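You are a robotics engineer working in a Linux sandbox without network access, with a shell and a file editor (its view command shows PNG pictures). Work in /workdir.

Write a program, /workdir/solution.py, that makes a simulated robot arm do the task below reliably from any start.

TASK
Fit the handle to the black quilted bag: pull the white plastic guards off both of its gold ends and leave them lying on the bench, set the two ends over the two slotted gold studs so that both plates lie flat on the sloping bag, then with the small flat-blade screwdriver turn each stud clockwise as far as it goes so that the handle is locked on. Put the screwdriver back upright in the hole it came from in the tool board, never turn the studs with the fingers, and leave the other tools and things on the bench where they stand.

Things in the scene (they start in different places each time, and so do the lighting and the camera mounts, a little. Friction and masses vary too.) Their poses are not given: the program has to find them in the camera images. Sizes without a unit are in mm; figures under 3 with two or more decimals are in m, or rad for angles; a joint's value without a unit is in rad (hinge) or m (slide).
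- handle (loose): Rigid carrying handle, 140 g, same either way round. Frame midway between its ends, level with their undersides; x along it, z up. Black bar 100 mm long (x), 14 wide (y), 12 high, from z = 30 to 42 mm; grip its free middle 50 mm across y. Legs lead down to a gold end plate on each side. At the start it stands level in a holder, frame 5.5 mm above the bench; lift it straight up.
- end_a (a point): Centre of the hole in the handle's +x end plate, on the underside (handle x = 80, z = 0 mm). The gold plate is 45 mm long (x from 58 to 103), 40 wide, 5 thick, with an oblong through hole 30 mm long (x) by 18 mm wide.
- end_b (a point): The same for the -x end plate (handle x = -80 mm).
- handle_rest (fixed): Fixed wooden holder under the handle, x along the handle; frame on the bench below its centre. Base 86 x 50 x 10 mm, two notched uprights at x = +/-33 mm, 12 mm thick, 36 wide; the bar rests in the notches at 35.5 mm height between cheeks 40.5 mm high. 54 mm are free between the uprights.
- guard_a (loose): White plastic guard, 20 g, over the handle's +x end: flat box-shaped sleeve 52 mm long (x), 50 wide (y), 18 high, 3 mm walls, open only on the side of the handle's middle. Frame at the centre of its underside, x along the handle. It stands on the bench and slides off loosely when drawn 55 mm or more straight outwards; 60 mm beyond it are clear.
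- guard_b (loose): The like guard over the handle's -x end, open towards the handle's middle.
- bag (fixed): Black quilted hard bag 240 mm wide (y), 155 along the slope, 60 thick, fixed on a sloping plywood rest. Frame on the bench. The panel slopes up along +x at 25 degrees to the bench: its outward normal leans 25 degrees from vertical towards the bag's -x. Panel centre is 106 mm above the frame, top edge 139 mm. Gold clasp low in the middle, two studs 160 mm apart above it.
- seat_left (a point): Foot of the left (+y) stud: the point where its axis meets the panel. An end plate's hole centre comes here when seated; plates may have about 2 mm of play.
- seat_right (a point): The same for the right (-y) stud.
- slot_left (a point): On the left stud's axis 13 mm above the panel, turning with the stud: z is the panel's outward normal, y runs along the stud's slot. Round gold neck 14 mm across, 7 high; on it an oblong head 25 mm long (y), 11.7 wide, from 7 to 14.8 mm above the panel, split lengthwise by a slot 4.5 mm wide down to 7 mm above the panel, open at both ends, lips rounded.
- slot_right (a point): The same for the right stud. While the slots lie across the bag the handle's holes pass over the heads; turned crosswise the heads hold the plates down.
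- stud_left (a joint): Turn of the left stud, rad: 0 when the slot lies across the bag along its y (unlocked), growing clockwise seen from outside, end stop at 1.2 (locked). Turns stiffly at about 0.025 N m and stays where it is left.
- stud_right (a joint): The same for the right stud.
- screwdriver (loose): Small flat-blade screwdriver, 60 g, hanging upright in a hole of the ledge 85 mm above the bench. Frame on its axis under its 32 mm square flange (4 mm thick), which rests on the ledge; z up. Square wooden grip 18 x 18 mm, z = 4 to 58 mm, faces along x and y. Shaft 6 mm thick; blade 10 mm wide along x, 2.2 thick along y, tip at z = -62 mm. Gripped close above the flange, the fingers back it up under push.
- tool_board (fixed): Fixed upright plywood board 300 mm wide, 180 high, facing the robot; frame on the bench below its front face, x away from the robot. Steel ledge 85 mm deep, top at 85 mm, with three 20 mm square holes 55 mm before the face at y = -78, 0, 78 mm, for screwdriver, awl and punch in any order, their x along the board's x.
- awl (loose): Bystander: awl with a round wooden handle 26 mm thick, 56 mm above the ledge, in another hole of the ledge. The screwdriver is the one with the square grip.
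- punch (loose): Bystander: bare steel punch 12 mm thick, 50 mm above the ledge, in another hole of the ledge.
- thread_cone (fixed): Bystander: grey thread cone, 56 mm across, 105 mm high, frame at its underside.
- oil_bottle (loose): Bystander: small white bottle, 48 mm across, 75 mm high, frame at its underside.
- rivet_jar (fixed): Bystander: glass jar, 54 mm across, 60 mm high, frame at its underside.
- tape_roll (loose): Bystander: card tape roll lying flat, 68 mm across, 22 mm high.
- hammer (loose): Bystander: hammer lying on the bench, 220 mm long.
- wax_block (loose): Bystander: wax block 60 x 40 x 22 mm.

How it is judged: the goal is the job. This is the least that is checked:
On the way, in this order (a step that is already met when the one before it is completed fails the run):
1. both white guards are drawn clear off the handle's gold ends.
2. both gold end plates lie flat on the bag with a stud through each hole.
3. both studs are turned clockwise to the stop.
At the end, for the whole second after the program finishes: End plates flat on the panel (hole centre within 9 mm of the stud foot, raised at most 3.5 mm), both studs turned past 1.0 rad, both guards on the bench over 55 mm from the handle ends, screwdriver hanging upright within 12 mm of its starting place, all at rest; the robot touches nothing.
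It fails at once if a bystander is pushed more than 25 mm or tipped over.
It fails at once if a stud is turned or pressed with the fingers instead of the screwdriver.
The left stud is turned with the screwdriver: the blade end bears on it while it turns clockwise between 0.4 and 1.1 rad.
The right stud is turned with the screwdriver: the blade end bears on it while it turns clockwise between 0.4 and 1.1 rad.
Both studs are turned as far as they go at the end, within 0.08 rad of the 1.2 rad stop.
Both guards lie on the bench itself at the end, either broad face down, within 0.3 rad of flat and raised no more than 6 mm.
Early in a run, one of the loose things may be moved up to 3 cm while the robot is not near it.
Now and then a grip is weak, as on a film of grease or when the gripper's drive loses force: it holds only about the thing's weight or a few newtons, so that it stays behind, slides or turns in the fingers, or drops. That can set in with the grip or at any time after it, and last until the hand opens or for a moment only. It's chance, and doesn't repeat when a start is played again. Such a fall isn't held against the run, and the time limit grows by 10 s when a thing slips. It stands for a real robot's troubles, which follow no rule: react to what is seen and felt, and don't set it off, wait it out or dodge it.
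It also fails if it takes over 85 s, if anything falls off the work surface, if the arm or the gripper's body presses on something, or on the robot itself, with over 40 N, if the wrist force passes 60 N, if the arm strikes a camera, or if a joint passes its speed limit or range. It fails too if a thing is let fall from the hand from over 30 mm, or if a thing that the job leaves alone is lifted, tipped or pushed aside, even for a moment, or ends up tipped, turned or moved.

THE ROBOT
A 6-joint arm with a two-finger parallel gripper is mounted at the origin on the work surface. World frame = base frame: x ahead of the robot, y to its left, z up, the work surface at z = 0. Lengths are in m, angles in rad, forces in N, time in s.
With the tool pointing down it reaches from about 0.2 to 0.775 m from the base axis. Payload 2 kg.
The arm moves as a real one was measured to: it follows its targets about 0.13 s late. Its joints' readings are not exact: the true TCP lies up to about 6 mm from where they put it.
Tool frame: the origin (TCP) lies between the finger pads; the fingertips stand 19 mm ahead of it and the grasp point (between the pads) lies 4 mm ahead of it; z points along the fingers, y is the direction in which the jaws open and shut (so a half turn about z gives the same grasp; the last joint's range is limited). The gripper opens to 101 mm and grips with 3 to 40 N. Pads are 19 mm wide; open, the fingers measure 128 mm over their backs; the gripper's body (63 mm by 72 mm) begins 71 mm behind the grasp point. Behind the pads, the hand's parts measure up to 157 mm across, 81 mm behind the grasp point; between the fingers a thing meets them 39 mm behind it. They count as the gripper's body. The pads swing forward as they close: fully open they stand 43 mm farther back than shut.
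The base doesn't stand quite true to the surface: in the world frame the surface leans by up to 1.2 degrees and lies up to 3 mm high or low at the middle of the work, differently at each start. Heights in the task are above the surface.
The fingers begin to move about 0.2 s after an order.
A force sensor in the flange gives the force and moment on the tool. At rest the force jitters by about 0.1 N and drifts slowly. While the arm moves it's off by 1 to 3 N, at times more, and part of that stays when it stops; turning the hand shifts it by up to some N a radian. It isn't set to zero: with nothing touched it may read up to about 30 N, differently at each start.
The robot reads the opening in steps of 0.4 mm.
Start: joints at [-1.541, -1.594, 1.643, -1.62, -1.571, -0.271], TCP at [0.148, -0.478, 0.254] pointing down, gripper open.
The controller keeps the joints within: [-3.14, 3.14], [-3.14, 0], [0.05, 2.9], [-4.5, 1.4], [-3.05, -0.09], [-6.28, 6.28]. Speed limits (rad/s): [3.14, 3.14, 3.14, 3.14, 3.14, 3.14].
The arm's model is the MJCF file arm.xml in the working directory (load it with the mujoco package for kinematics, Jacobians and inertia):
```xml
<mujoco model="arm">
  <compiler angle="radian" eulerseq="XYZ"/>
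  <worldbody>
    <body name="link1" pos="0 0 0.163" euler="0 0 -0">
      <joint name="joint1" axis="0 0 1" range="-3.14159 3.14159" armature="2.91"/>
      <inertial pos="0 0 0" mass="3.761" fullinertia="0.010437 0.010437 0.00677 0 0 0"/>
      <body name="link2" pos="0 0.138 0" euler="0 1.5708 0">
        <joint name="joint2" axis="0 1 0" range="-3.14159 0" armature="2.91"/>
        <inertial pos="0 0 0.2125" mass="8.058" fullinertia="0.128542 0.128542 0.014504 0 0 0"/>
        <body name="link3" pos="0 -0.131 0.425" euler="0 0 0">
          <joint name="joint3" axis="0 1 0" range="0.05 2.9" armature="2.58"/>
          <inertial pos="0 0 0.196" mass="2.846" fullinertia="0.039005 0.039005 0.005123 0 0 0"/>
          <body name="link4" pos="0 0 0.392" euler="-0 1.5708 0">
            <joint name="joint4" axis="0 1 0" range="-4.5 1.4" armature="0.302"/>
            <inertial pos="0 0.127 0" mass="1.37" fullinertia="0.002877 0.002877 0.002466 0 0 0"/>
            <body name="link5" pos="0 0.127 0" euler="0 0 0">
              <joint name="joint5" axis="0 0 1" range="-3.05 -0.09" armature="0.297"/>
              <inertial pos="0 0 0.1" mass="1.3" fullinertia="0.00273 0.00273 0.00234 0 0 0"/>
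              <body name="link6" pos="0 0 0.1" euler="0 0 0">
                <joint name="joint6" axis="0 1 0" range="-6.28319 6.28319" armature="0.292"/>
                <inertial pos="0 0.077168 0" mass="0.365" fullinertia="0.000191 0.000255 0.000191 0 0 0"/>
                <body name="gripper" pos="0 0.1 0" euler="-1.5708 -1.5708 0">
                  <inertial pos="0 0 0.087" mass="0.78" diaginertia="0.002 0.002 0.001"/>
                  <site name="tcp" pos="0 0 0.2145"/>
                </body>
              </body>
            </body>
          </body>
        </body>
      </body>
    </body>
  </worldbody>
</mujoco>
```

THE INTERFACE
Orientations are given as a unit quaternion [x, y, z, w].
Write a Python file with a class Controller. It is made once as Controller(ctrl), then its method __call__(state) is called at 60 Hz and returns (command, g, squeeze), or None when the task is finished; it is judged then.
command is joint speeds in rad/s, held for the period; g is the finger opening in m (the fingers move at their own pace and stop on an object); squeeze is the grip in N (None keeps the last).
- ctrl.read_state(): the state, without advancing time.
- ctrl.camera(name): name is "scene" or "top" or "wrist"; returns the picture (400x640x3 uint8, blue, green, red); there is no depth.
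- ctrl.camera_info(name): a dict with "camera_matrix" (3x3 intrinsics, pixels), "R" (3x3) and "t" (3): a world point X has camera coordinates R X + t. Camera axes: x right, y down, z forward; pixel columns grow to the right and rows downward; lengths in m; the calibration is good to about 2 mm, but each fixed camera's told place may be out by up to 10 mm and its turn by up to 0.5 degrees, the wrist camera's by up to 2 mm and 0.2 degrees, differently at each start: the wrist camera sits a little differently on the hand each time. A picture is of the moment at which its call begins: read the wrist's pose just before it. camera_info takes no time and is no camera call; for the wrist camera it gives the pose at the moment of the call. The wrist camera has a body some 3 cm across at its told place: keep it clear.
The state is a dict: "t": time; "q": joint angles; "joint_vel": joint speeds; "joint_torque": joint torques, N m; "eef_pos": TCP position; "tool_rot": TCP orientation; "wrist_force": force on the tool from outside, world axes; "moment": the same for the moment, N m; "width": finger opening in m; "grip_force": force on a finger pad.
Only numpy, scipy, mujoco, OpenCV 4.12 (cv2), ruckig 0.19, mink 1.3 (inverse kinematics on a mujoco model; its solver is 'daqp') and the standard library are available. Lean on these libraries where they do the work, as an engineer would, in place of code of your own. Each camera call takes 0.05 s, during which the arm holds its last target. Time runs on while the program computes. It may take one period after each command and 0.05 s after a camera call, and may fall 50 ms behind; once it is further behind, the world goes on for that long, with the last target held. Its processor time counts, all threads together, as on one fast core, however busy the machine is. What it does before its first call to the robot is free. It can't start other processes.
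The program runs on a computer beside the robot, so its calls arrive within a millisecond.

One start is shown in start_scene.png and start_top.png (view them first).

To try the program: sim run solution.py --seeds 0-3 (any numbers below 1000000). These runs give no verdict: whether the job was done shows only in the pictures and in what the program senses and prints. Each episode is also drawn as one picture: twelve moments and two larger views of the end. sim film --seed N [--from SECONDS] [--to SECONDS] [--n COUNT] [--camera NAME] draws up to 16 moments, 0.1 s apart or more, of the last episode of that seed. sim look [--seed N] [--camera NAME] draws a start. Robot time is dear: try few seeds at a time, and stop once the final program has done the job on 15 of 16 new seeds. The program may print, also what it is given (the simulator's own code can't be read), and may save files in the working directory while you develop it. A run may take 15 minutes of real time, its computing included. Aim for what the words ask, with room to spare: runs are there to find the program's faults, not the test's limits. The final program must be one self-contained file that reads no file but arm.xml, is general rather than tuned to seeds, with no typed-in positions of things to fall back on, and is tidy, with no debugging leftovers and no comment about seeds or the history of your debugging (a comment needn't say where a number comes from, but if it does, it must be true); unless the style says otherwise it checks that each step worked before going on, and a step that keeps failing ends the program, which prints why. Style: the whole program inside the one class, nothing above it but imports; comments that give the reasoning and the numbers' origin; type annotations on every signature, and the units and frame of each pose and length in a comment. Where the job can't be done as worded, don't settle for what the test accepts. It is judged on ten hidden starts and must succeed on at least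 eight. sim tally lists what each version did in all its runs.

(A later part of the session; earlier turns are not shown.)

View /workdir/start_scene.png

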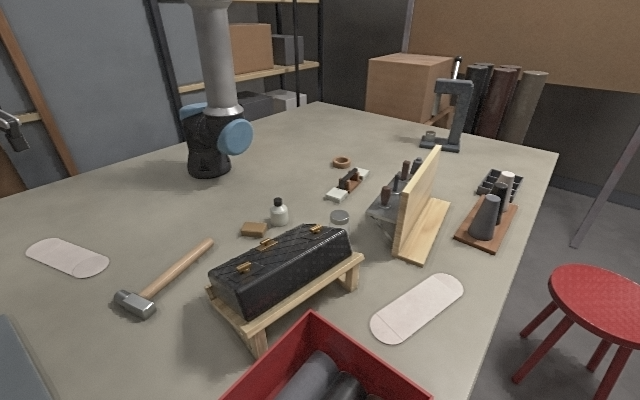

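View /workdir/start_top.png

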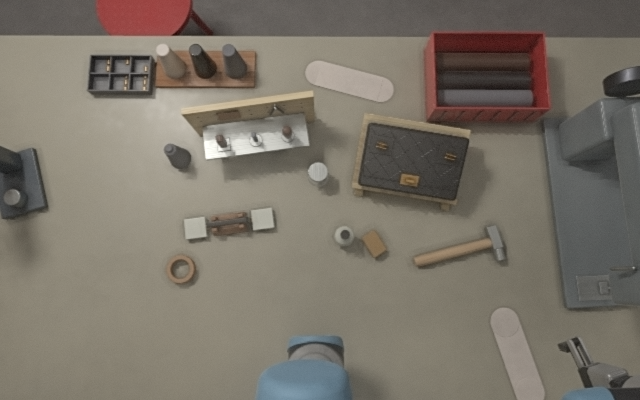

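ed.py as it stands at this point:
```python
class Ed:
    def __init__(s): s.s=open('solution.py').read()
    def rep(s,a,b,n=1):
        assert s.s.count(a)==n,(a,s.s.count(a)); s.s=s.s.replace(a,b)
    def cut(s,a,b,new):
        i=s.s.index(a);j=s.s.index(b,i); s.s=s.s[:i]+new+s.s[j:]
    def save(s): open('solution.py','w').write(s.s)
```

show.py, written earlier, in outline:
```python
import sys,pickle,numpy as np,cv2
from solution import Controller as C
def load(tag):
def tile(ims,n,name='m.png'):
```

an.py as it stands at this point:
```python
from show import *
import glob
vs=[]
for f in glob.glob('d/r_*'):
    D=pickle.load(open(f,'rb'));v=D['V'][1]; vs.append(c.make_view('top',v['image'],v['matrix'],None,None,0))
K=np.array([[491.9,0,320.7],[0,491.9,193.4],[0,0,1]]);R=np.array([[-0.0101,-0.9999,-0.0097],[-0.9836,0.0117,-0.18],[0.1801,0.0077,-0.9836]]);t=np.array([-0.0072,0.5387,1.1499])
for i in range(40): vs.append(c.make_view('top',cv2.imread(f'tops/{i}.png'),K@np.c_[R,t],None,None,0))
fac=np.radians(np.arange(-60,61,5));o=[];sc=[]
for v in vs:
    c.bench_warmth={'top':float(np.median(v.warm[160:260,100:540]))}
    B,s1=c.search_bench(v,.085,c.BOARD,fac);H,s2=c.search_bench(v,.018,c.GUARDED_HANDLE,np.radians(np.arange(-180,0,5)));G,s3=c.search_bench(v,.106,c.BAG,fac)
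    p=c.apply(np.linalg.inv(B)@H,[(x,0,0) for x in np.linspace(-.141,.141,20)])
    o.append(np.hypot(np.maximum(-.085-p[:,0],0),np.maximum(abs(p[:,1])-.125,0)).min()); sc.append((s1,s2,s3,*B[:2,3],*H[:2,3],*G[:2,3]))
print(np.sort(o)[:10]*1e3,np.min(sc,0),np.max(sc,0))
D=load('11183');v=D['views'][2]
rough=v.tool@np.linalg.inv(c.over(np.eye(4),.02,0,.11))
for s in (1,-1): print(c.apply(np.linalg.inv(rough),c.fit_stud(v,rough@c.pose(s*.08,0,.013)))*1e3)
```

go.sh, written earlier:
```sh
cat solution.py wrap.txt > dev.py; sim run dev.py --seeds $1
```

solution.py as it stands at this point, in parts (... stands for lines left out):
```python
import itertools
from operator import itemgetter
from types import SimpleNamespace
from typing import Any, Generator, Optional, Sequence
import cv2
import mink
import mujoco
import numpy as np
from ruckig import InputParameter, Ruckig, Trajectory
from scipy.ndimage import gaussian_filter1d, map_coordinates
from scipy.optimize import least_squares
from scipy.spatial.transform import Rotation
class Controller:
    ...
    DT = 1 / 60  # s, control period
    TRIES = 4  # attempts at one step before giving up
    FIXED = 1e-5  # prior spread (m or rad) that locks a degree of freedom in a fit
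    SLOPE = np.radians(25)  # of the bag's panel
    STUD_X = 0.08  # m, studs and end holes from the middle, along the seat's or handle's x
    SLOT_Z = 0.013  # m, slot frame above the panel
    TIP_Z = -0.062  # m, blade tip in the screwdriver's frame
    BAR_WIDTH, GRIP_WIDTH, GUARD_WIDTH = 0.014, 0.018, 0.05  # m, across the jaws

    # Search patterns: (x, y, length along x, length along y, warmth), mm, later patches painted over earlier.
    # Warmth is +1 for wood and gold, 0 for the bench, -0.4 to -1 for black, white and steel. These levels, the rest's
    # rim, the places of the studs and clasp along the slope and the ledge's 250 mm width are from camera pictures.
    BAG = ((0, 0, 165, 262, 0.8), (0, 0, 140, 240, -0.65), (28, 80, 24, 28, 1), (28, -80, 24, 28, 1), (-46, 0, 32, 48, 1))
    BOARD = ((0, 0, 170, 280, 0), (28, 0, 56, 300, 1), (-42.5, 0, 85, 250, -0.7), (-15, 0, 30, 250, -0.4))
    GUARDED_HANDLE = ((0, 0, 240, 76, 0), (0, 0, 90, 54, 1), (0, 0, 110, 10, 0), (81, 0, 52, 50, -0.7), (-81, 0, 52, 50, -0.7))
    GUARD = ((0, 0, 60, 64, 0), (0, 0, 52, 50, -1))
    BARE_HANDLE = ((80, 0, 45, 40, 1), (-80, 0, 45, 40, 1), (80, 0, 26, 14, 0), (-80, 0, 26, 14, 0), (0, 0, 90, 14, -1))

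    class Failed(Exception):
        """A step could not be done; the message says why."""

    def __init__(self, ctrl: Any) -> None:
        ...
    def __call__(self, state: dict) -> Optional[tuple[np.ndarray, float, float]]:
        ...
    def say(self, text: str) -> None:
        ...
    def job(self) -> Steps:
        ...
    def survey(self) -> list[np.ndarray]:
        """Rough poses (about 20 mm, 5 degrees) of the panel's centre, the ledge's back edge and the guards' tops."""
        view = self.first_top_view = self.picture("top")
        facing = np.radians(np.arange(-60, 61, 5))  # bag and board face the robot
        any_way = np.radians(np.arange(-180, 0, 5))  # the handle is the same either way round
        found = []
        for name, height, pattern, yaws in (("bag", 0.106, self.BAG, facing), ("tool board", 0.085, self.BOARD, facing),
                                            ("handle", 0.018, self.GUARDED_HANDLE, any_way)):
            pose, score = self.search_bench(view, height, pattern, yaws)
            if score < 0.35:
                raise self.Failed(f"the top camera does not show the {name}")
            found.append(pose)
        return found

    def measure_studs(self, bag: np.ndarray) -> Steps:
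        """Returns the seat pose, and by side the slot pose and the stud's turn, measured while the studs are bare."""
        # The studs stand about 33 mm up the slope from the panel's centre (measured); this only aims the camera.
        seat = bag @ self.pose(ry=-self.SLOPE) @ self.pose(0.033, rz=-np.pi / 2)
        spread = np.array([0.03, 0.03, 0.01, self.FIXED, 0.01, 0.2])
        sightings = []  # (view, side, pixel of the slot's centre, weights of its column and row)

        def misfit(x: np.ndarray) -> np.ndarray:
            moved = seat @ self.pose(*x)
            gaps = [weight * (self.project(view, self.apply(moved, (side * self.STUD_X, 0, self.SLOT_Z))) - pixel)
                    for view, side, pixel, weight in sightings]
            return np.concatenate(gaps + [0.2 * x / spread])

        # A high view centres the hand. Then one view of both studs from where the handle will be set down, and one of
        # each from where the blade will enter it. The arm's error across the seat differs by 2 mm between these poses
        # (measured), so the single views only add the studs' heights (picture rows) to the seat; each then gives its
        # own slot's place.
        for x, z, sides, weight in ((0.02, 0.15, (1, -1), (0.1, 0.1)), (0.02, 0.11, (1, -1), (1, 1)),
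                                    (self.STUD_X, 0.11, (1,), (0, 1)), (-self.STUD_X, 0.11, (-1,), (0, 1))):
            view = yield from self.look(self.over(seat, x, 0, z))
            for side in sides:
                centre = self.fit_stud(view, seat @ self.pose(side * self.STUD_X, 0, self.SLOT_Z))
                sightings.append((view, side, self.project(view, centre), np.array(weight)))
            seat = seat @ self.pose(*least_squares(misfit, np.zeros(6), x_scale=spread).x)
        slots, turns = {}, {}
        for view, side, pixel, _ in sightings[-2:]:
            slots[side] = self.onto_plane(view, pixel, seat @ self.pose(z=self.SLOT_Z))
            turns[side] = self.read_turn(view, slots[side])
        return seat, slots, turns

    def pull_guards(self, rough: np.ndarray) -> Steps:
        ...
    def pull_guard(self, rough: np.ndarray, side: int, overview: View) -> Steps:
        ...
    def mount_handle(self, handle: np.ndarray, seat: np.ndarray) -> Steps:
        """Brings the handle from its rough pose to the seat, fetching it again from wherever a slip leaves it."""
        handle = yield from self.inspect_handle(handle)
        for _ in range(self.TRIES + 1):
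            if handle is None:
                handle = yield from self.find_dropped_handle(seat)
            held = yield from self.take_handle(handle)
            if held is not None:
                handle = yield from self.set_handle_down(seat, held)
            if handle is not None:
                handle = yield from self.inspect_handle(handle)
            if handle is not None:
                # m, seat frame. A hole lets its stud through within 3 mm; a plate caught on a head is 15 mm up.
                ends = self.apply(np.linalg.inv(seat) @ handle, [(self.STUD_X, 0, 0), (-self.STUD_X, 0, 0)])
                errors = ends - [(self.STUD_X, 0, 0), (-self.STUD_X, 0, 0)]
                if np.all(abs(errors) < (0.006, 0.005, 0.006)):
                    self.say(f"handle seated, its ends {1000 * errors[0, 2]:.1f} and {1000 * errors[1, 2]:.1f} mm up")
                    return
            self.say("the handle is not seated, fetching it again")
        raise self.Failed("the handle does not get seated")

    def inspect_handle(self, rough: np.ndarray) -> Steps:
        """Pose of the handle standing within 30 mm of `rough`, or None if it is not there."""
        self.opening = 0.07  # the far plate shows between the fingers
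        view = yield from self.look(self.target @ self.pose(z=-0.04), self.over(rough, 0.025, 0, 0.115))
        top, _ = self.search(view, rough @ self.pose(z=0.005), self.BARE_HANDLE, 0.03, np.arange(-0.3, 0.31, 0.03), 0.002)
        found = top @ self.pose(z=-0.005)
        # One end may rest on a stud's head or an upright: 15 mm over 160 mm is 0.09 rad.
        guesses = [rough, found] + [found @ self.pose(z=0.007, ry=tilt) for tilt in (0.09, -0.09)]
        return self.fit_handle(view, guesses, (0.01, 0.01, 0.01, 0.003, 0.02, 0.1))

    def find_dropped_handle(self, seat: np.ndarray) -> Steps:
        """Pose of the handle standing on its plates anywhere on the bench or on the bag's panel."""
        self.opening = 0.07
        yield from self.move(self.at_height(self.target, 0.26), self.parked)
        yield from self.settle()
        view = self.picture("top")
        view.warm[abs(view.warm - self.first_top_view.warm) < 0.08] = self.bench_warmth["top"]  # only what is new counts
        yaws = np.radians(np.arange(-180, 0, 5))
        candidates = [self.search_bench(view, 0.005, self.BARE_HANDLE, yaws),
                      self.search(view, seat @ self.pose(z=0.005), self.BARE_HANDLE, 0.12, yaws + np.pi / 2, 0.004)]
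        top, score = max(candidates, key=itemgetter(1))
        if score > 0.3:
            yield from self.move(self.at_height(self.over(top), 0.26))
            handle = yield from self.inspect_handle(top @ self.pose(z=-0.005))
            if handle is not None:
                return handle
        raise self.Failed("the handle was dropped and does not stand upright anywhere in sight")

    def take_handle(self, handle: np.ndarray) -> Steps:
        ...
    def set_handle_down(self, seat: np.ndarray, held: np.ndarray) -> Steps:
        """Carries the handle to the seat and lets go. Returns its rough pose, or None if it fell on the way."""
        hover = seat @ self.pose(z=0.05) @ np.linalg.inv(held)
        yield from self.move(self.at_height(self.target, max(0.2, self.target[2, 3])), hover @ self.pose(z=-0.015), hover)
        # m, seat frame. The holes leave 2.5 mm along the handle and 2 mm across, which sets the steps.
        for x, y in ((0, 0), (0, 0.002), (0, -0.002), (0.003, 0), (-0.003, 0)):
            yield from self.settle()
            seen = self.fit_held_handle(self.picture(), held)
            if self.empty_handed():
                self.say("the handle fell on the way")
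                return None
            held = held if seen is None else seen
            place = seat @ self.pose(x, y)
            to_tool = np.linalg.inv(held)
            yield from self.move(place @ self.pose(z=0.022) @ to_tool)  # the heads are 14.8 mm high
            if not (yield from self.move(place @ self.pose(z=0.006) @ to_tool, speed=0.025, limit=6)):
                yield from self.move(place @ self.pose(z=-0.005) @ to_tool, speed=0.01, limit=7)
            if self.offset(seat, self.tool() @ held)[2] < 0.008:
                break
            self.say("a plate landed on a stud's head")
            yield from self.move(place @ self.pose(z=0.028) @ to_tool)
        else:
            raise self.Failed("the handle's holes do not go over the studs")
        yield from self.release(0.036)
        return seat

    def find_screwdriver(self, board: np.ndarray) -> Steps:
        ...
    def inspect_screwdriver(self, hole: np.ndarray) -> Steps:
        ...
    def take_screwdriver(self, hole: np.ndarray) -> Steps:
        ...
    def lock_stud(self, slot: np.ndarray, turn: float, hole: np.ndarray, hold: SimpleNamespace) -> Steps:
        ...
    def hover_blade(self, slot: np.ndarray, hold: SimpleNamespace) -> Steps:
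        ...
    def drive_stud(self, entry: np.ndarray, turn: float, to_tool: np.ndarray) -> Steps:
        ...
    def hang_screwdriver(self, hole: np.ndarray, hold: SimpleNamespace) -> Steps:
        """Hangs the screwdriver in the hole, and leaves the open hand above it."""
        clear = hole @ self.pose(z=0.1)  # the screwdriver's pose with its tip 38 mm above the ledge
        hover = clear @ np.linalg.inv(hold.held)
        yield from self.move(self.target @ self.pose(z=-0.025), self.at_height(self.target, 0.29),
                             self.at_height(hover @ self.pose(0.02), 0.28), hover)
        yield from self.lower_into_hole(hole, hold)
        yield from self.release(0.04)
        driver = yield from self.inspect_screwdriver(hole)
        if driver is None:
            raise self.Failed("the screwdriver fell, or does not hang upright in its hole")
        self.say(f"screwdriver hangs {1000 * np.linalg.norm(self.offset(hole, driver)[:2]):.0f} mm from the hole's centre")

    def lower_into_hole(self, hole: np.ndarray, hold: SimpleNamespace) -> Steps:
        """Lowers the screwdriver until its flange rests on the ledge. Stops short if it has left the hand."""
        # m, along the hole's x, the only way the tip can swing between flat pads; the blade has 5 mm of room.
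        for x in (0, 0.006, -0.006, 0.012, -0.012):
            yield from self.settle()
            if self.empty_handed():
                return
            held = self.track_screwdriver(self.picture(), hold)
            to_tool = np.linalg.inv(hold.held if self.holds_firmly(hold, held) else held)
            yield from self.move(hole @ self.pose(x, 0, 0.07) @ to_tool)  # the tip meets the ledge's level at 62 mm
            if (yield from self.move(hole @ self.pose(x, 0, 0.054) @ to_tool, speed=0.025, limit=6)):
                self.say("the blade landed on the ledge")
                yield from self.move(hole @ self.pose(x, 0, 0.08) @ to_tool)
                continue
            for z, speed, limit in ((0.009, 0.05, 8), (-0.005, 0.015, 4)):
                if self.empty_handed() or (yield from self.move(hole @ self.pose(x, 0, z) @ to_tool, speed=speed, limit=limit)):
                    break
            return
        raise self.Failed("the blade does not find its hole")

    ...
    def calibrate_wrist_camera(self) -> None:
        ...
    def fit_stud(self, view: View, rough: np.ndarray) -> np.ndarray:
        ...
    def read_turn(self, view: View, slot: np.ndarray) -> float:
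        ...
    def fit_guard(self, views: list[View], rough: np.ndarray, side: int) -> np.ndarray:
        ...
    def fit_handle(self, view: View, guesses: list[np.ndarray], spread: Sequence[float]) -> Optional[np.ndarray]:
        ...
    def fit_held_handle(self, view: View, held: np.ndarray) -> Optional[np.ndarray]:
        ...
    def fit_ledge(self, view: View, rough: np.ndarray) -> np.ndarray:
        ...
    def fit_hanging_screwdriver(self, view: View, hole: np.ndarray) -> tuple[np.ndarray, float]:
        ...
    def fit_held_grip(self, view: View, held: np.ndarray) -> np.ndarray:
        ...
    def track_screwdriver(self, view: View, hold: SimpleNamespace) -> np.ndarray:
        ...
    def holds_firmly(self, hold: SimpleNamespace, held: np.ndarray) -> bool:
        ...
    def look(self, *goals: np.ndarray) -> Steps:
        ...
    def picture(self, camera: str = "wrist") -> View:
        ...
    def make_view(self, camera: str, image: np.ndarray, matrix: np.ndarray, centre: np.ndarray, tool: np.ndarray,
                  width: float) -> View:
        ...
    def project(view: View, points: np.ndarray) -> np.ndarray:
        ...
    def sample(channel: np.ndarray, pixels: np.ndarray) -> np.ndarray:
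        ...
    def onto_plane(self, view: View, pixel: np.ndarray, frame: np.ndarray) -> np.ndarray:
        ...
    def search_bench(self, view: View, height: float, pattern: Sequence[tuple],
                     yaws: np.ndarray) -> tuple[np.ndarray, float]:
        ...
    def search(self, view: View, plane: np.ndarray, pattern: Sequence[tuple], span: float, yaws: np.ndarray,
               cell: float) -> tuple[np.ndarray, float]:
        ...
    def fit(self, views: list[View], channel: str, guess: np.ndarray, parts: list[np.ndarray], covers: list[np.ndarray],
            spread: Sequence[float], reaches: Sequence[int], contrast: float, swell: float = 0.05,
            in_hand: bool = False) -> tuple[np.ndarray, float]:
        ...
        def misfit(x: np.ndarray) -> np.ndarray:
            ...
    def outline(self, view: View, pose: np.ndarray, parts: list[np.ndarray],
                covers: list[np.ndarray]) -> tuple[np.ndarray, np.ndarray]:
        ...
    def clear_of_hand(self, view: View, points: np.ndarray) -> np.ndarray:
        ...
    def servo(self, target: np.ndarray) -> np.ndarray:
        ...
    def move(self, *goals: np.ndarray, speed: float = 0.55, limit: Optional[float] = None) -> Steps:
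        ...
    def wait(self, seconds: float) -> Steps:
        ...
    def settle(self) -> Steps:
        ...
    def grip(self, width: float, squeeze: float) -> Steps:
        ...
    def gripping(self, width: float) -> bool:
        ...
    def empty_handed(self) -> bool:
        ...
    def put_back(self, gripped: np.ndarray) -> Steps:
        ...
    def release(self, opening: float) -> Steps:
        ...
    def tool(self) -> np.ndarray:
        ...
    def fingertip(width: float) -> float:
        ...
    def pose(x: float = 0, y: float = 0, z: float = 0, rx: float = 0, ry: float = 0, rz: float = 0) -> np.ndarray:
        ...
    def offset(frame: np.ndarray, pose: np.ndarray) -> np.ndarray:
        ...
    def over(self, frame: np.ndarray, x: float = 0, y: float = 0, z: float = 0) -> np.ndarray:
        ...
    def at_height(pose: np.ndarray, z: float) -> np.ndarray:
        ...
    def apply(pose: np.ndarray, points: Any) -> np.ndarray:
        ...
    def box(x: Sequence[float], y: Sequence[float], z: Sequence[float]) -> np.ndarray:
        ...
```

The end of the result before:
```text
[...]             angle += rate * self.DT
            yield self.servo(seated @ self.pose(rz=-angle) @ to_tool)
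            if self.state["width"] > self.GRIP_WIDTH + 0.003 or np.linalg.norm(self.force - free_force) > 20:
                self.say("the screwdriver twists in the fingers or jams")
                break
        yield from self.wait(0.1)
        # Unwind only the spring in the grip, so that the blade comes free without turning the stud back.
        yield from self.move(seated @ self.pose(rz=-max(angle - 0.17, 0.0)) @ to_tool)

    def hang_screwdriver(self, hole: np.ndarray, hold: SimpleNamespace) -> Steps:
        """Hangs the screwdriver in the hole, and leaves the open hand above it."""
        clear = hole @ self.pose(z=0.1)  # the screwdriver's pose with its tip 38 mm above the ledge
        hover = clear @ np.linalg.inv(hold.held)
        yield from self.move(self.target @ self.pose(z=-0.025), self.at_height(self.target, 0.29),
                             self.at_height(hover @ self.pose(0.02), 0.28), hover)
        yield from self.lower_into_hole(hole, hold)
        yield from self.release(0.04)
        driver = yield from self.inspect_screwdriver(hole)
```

```bash
cd /workdir; python - <<'E'
from ed import Ed
e=Ed();rep=e.rep
rep("(0, 0, 140, 240, -0.65), (28, 80,","(0, 0, 140, 240, -0.65),\n           (28, 80,")
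rep("(0, 0, 110, 10, 0), (81, 0,","(0, 0, 110, 10, 0),\n                      (81, 0,")
rep('''        top, _ = self.search(view, rough @ self.pose(z=0.005), self.BARE_HANDLE, 0.03, np.arange(-0.3, 0.31, 0.03), 0.002)
''','''        yaws = np.arange(-0.3, 0.31, 0.03)
        top, _ = self.search(view, rough @ self.pose(z=0.005), self.BARE_HANDLE, 0.03, yaws, 0.002)  # the plates' tops
''')
rep('''        view.warm[abs(view.warm - self.first_top_view.warm) < 0.08] = self.bench_warmth["top"]  # only what is new counts
''','''        unchanged = abs(view.warm - self.first_top_view.warm) < 0.08
        view.warm[unchanged] = self.bench_warmth["top"]  # so that the clasp, studs and wood cannot pass for plates
''')
rep('''        yield from self.move(self.at_height(self.target, max(0.2, self.target[2, 3])), hover @ self.pose(z=-0.015), hover)
''','''        high = max(0.2, self.target[2, 3])  # m, world z of the TCP: the plates pass 28 mm above the bag's top edge
        yield from self.move(self.at_height(self.target, high), hover @ self.pose(z=-0.015), hover)
''')
rep('''        self.say(f"screwdriver hangs {1000 * np.linalg.norm(self.offset(hole, driver)[:2]):.0f} mm from the hole's centre")
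''','''        off_centre = np.linalg.norm(self.offset(hole, driver)[:2])
        self.say(f"screwdriver hangs {1000 * off_centre:.0f} mm from the hole's centre")
''')
rep('''            for z, speed, limit in ((0.009, 0.05, 8), (-0.005, 0.015, 4)):
                if self.empty_handed() or (yield from self.move(hole @ self.pose(x, 0, z) @ to_tool, speed=speed, limit=limit)):
''','''            for z, speed, limit in ((0.009, 0.05, 8), (-0.005, 0.015, 4)):  # slowly where the flange should land
                goal = hole @ self.pose(x, 0, z) @ to_tool
                if self.empty_handed() or (yield from self.move(goal, speed=speed, limit=limit)):
''')
rep('''f"handle seated, its ends {1000 * errors[0, 2]:.1f} and {1000 * errors[1, 2]:.1f} mm up")''','''f"handle seated, its holes seen within {1000 * abs(errors).max():.0f} mm of the studs")''')
rep("Rough poses (about 20 mm, 5 degrees)","Rough poses (within 30 mm, 5 degrees)")
rep("The arm's error across the seat differs by 2 mm between these poses\n        # (measured)","The arm's error across the seat differs by 1 to 2 mm between these\n        # poses (measured)")
rep("to the seat; each then gives its\n        # own slot's place.","to the seat; each then\n        # gives its own slot's place.")
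e.save()
E
awk 'length>120{print FILENAME": "FNR": "length}' solution.py; sim run solution.py --seeds 300-307
```

```text
seed 300: ran (55.2 s)
  peaks (forces smoothed over 0.04 s; joint_speed as a share of its limit): {'wrist_N': 11.1, 'joint_speed': 0.77}
  printed:
     10.4 s  guard drawn off by 60 mm
     15.2 s  guard drawn off by 60 mm
     24.9 s  handle seated, its holes seen within 2 mm of the studs
     39.6 s  stud seen at 1.20 rad
     47.3 s  stud seen at 1.20 rad
     53.9 s  screwdriver hangs 0 mm from the hole's centre
     53.9 s  done: handle locked on, screwdriver back in its hole
seed 301: ran (55.55 s)
  peaks (forces smoothed over 0.04 s; joint_speed as a share of its limit): {'wrist_N': 14.24, 'joint_speed': 0.8}
  printed:
     10.4 s  guard drawn off by 60 mm
     15.1 s  guard drawn off by 60 mm
     24.9 s  handle seated, its holes seen within 2 mm of the studs
     39.9 s  stud seen at 1.20 rad
     47.5 s  stud seen at 1.20 rad
     54.2 s  screwdriver hangs 1 mm from the hole's centre
     54.2 s  done: handle locked on, screwdriver back in its hole
seed 302: ran (55.05 s)
  peaks (forces smoothed over 0.04 s; joint_speed as a share of its limit): {'wrist_N': 10.3, 'joint_speed': 0.75}
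  printed:
     10.3 s  guard drawn off by 60 mm
     15.1 s  guard drawn off by 60 mm
     24.9 s  handle seated, its holes seen within 2 mm of the studs
     39.5 s  stud seen at 1.22 rad
     47.1 s  stud seen at 1.22 rad
     53.7 s  screwdriver hangs 0 mm from the hole's centre
     53.7 s  done: handle locked on, screwdriver back in its hole
seed 303: ran (55.27 s)
  peaks (forces smoothed over 0.04 s; joint_speed as a share of its limit): {'wrist_N': 13.09, 'joint_speed': 0.78}
  printed:
     10.3 s  guard drawn off by 60 mm
     15.1 s  guard drawn off by 58 mm
     24.9 s  handle seated, its holes seen within 3 mm of the studs
     39.4 s  stud seen at 1.20 rad
     47.0 s  stud seen at 1.18 rad
     53.9 s  screwdriver hangs 0 mm from the hole's centre
     53.9 s  done: handle locked on, screwdriver back in its hole
seed 304: ran (55.48 s)
  peaks (forces smoothed over 0.04 s; joint_speed as a share of its limit): {'wrist_N': 13.23, 'joint_speed': 0.82}
  printed:
     10.4 s  guard drawn off by 60 mm
     15.2 s  guard drawn off by 60 mm
     25.1 s  handle seated, its holes seen within 3 mm of the studs
     39.7 s  stud seen at 1.20 rad
     47.4 s  stud seen at 1.18 rad
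     54.1 s  screwdriver hangs 1 mm from the hole's centre
     54.1 s  done: handle locked on, screwdriver back in its hole
seed 305: ran (56.08 s)
  peaks (forces smoothed over 0.04 s; joint_speed as a share of its limit): {'wrist_N': 12.06, 'joint_speed': 0.78}
  printed:
     10.5 s  guard drawn off by 60 mm
     15.2 s  guard drawn off by 61 mm
     25.2 s  handle seated, its holes seen within 2 mm of the studs
     40.2 s  stud seen at 1.20 rad
     48.0 s  stud seen at 1.20 rad
     54.7 s  screwdriver hangs 1 mm from the hole's centre
     54.7 s  done: handle locked on, screwdriver back in its hole
seed 306: ran (7.25 s)
  peaks (forces smoothed over 0.04 s; joint_speed as a share of its limit): {'wrist_N': 1.88, 'joint_speed': 0.48}
  printed:
      5.9 s  giving up: the wrist camera does not show the handle
seed 307: ran (55.38 s)
  peaks (forces smoothed over 0.04 s; joint_speed as a share of its limit): {'wrist_N': 12.71, 'joint_speed': 0.77}
  printed:
     10.4 s  guard drawn off by 60 mm
     15.2 s  guard drawn off by 60 mm
     25.0 s  handle seated, its holes seen within 3 mm of the studs
     39.8 s  stud seen at 1.20 rad
     47.4 s  stud seen at 1.20 rad
     54.0 s  screwdriver hangs 1 mm from the hole's centre
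     54.0 s  done: handle locked on, screwdriver back in its hole
seed 300 drawn, picture: /workdir/pics/film_47_300.png
seed 301 drawn, picture: /workdir/pics/film_47_301.png
seed 302 drawn, picture: /workdir/pics/film_47_302.png
seed 303 drawn, picture: /workdir/pics/film_47_303.png
seed 304 drawn, picture: /workdir/pics/film_47_304.png
seed 305 drawn, picture: /workdir/pics/film_47_305.png
seed 306 drawn, picture: /workdir/pics/film_47_306.png
seed 307 drawn, picture: /workdir/pics/film_47_307.png
8 run
```

```bash
cd /workdir; sh go.sh 306
```

View /workdir/pics/film_47_306.png

View /workdir/pics/film_47_303.png

```text
seed 306: ran (7.25 s)
  peaks (forces smoothed over 0.04 s; joint_speed as a share of its limit): {'wrist_N': 1.88, 'joint_speed': 0.48}
  printed:
      5.9 s  giving up: the wrist camera does not show the handle
    tag 73175 da0:0.93 wa2:0.89 wa2:0.75 wa3:0.85 wa3:0.80 wa4:0.87 wa5:0.85
    []
seed 306 drawn, picture: /workdir/pics/film_48_306.png
1 run
```

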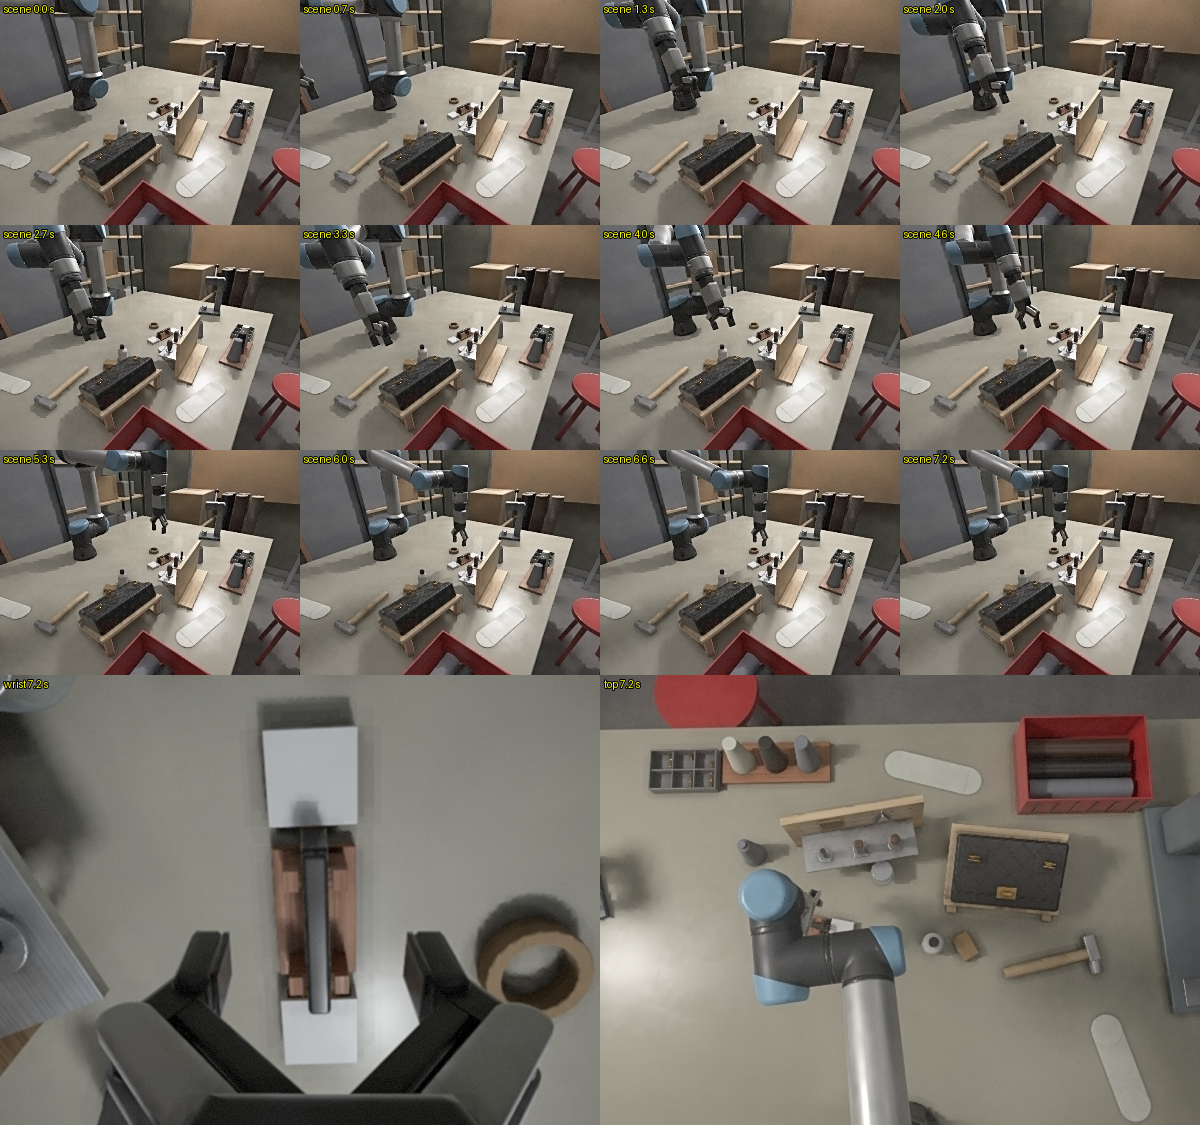

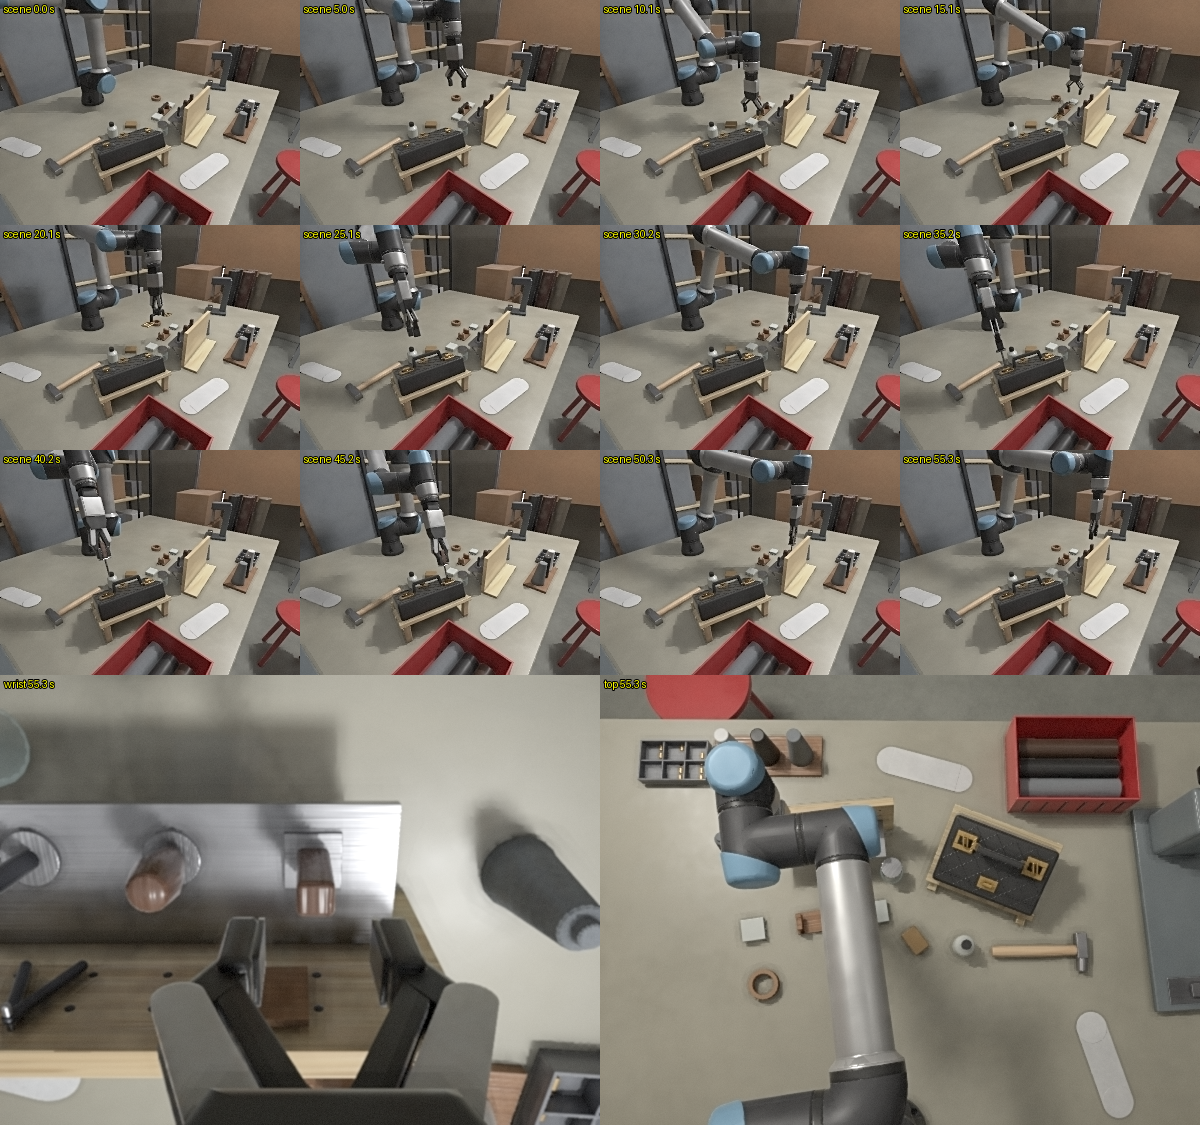

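```bash
cd /workdir; cat > an.py <<'E'
from show import *
import glob
for f in sorted(glob.glob('d/r_*')):
    D=load(f[4:9])
    if 'bench_warmth' not in D['attrs']: continue
    V=D['views']; iv=[i for i,v in enumerate(V) if abs(v.width-.064)<.003][0]; v=V[iv]
    rough=v.tool@np.linalg.inv(c.over(np.eye(4),.04,0,.125)); b0=c.bench_warmth['wrist']; o=[]
    for b in (b0,float(np.median(v.warm[50:250]))):
        c.bench_warmth['wrist']=b
        T,s=c.search(v,rough,c.GUARDED_HANDLE,.05,np.radians(np.arange(-18,19,1.5)),.002); o.append('%.3f %.2f %s'%(b,s,(c.offset(rough,T)*1e3)[[0,1,5]].round()))
    gs=[]
    for w in V[iv+1:iv+5]:
        c.bench_warmth['wrist']=float(np.median(w.warm[50:250]))
        G=w.tool@c.pose(rx=np.pi); G[2,3]=.015
        T,s=c.search(w,G,c.GUARD,.04,np.arange(-.3,.31,.1),.002); gs.append(s)
    print(f,*o,np.array(gs),'top %.3f %.3f'%(c.bench_warmth['top'],np.median(V[1].warm[50:250])))
E
python an.py
```

```text
d/r_00358.pkl 0.068 0.69 [ 12.  -0. -26.] 0.067 0.70 [ 12.  -0. -26.] [0.95 0.87 0.95 0.92] top 0.184 0.184
d/r_06338.pkl 0.055 0.59 [-10.   2.   0.] 0.059 0.56 [-10.   2.   0.] [0.94 0.96 0.9  0.9 ] top 0.120 0.120
d/r_08640.pkl 0.061 0.54 [ 12. -14.  26.] 0.068 0.51 [ 12. -14.  26.] [0.93 0.94 0.89 0.95] top 0.139 0.138
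d/r_10231.pkl 0.071 0.44 [ -6.  10. -26.] 0.075 0.43 [ -6.  10. -26.] [0.89 0.92 0.89 0.88] top 0.140 0.141
d/r_11183.pkl 0.072 0.59 [-18.   2. -26.] 0.075 0.58 [-18.   2. -26.] [0.93 0.95 0.91 0.94] top 0.152 0.152
d/r_12800.pkl 0.093 0.52 [ 4.  0. 26.] 0.093 0.52 [ 4.  0. 26.] [0.94 0.96 0.93 0.89] top 0.170 0.174
d/r_14344.pkl 0.075 0.56 [-4.  2. 26.] 0.077 0.55 [-4.  2. 26.] [0.92 0.93 0.93 0.92] top 0.161 0.163
d/r_18919.pkl 0.068 0.52 [-12.   5.  52.] 0.070 0.52 [-12.   5.  52.] [0.97 0.98 0.93 0.93] top 0.151 0.152
d/r_22293.pkl 0.073 0.53 [  6. -10.  26.] 0.076 0.53 [  6. -10.  26.] [0.91 0.95 0.9  0.89] top 0.156 0.159
d/r_25259.pkl 0.083 0.51 [4. 2. 0.] 0.087 0.50 [4. 2. 0.] [0.96 0.98 0.91 0.91] top 0.180 0.179
d/r_27103.pkl 0.072 0.55 [-18.   8.  -0.] 0.071 0.55 [-18.   8.  -0.] [0.94 0.95 0.92 0.91] top 0.154 0.155
d/r_27263.pkl 0.069 0.65 [ 10.   8. -26.] 0.075 0.62 [ 10.   8. -26.] [0.92 0.93 0.92 0.9 ] top 0.154 0.155
d/r_28927.pkl 0.060 0.54 [-14.  -0.  26.] 0.065 0.47 [-14.  -0.  26.] [0.89 0.86 0.83 0.84] top 0.121 0.124
d/r_40519.pkl 0.085 0.62 [-14.   4.  26.] 0.086 0.61 [-14.   4.  26.] [0.88 0.89 0.91 0.88] top 0.168 0.169
d/r_46181.pkl 0.072 0.58 [-8.  8. 26.] 0.081 0.54 [-8.  8. 26.] [0.95 0.97 0.91 0.88] top 0.158 0.160
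d/r_54489.pkl 0.065 0.44 [ -2.  -2. -26.] 0.070 0.39 [ -2.  -2. -26.] [0.89 0.91 0.84 0.85] top 0.156 0.158
d/r_55149.pkl 0.071 0.48 [-10.  -4. -26.] 0.076 0.45 [-10.  -4. -26.] [0.94 0.96 0.92 0.95] top 0.154 0.154
d/r_56636.pkl 0.077 0.56 [-8.  8. 26.] 0.085 0.55 [-8.  8. 26.] [0.95 0.96 0.93 0.92] top 0.134 0.135
d/r_57591.pkl 0.079 0.63 [ -5.  10. -52.] 0.081 0.62 [ -5.  10. -52.] [0.9  0.92 0.91 0.87] top 0.149 0.152
d/r_68240.pkl 0.079 0.51 [-8.  4. 26.] 0.077 0.52 [-8.  4. 26.] [0.91 0.92 0.9  0.86] top 0.125 0.127
d/r_70348.pkl 0.069 0.53 [-16.   6.  -0.] 0.070 0.53 [-16.   6.  -0.] [0.89 0.91 0.91 0.93] top 0.140 0.143
d/r_73175.pkl 0.054 0.24 [ 0. -2. 26.] 0.064 0.17 [ 0. -2. 26.] [] top 0.136 0.135
d/r_78679.pkl 0.084 0.60 [  8.   4. -26.] 0.091 0.57 [  8.   4. -26.] [0.94 0.94 0.91 0.97] top 0.174 0.173
d/r_84468.pkl 0.079 0.52 [-16.  -2.   0.] 0.082 0.50 [-16.  -2.   0.] [0.94 0.97 0.92 0.94] top 0.156 0.156
d/r_98763.pkl 0.081 0.49 [-4. 20. -0.] 0.080 0.49 [-4. 20. -0.] [0.9  0.92 0.92 0.9 ] top 0.141 0.143
d/r_99551.pkl 0.066 0.67 [ -2.   4. -26.] 0.066 0.67 [ -2.   4. -26.] [0.98 0.98 0.94 0.96] top 0.150 0.151
```

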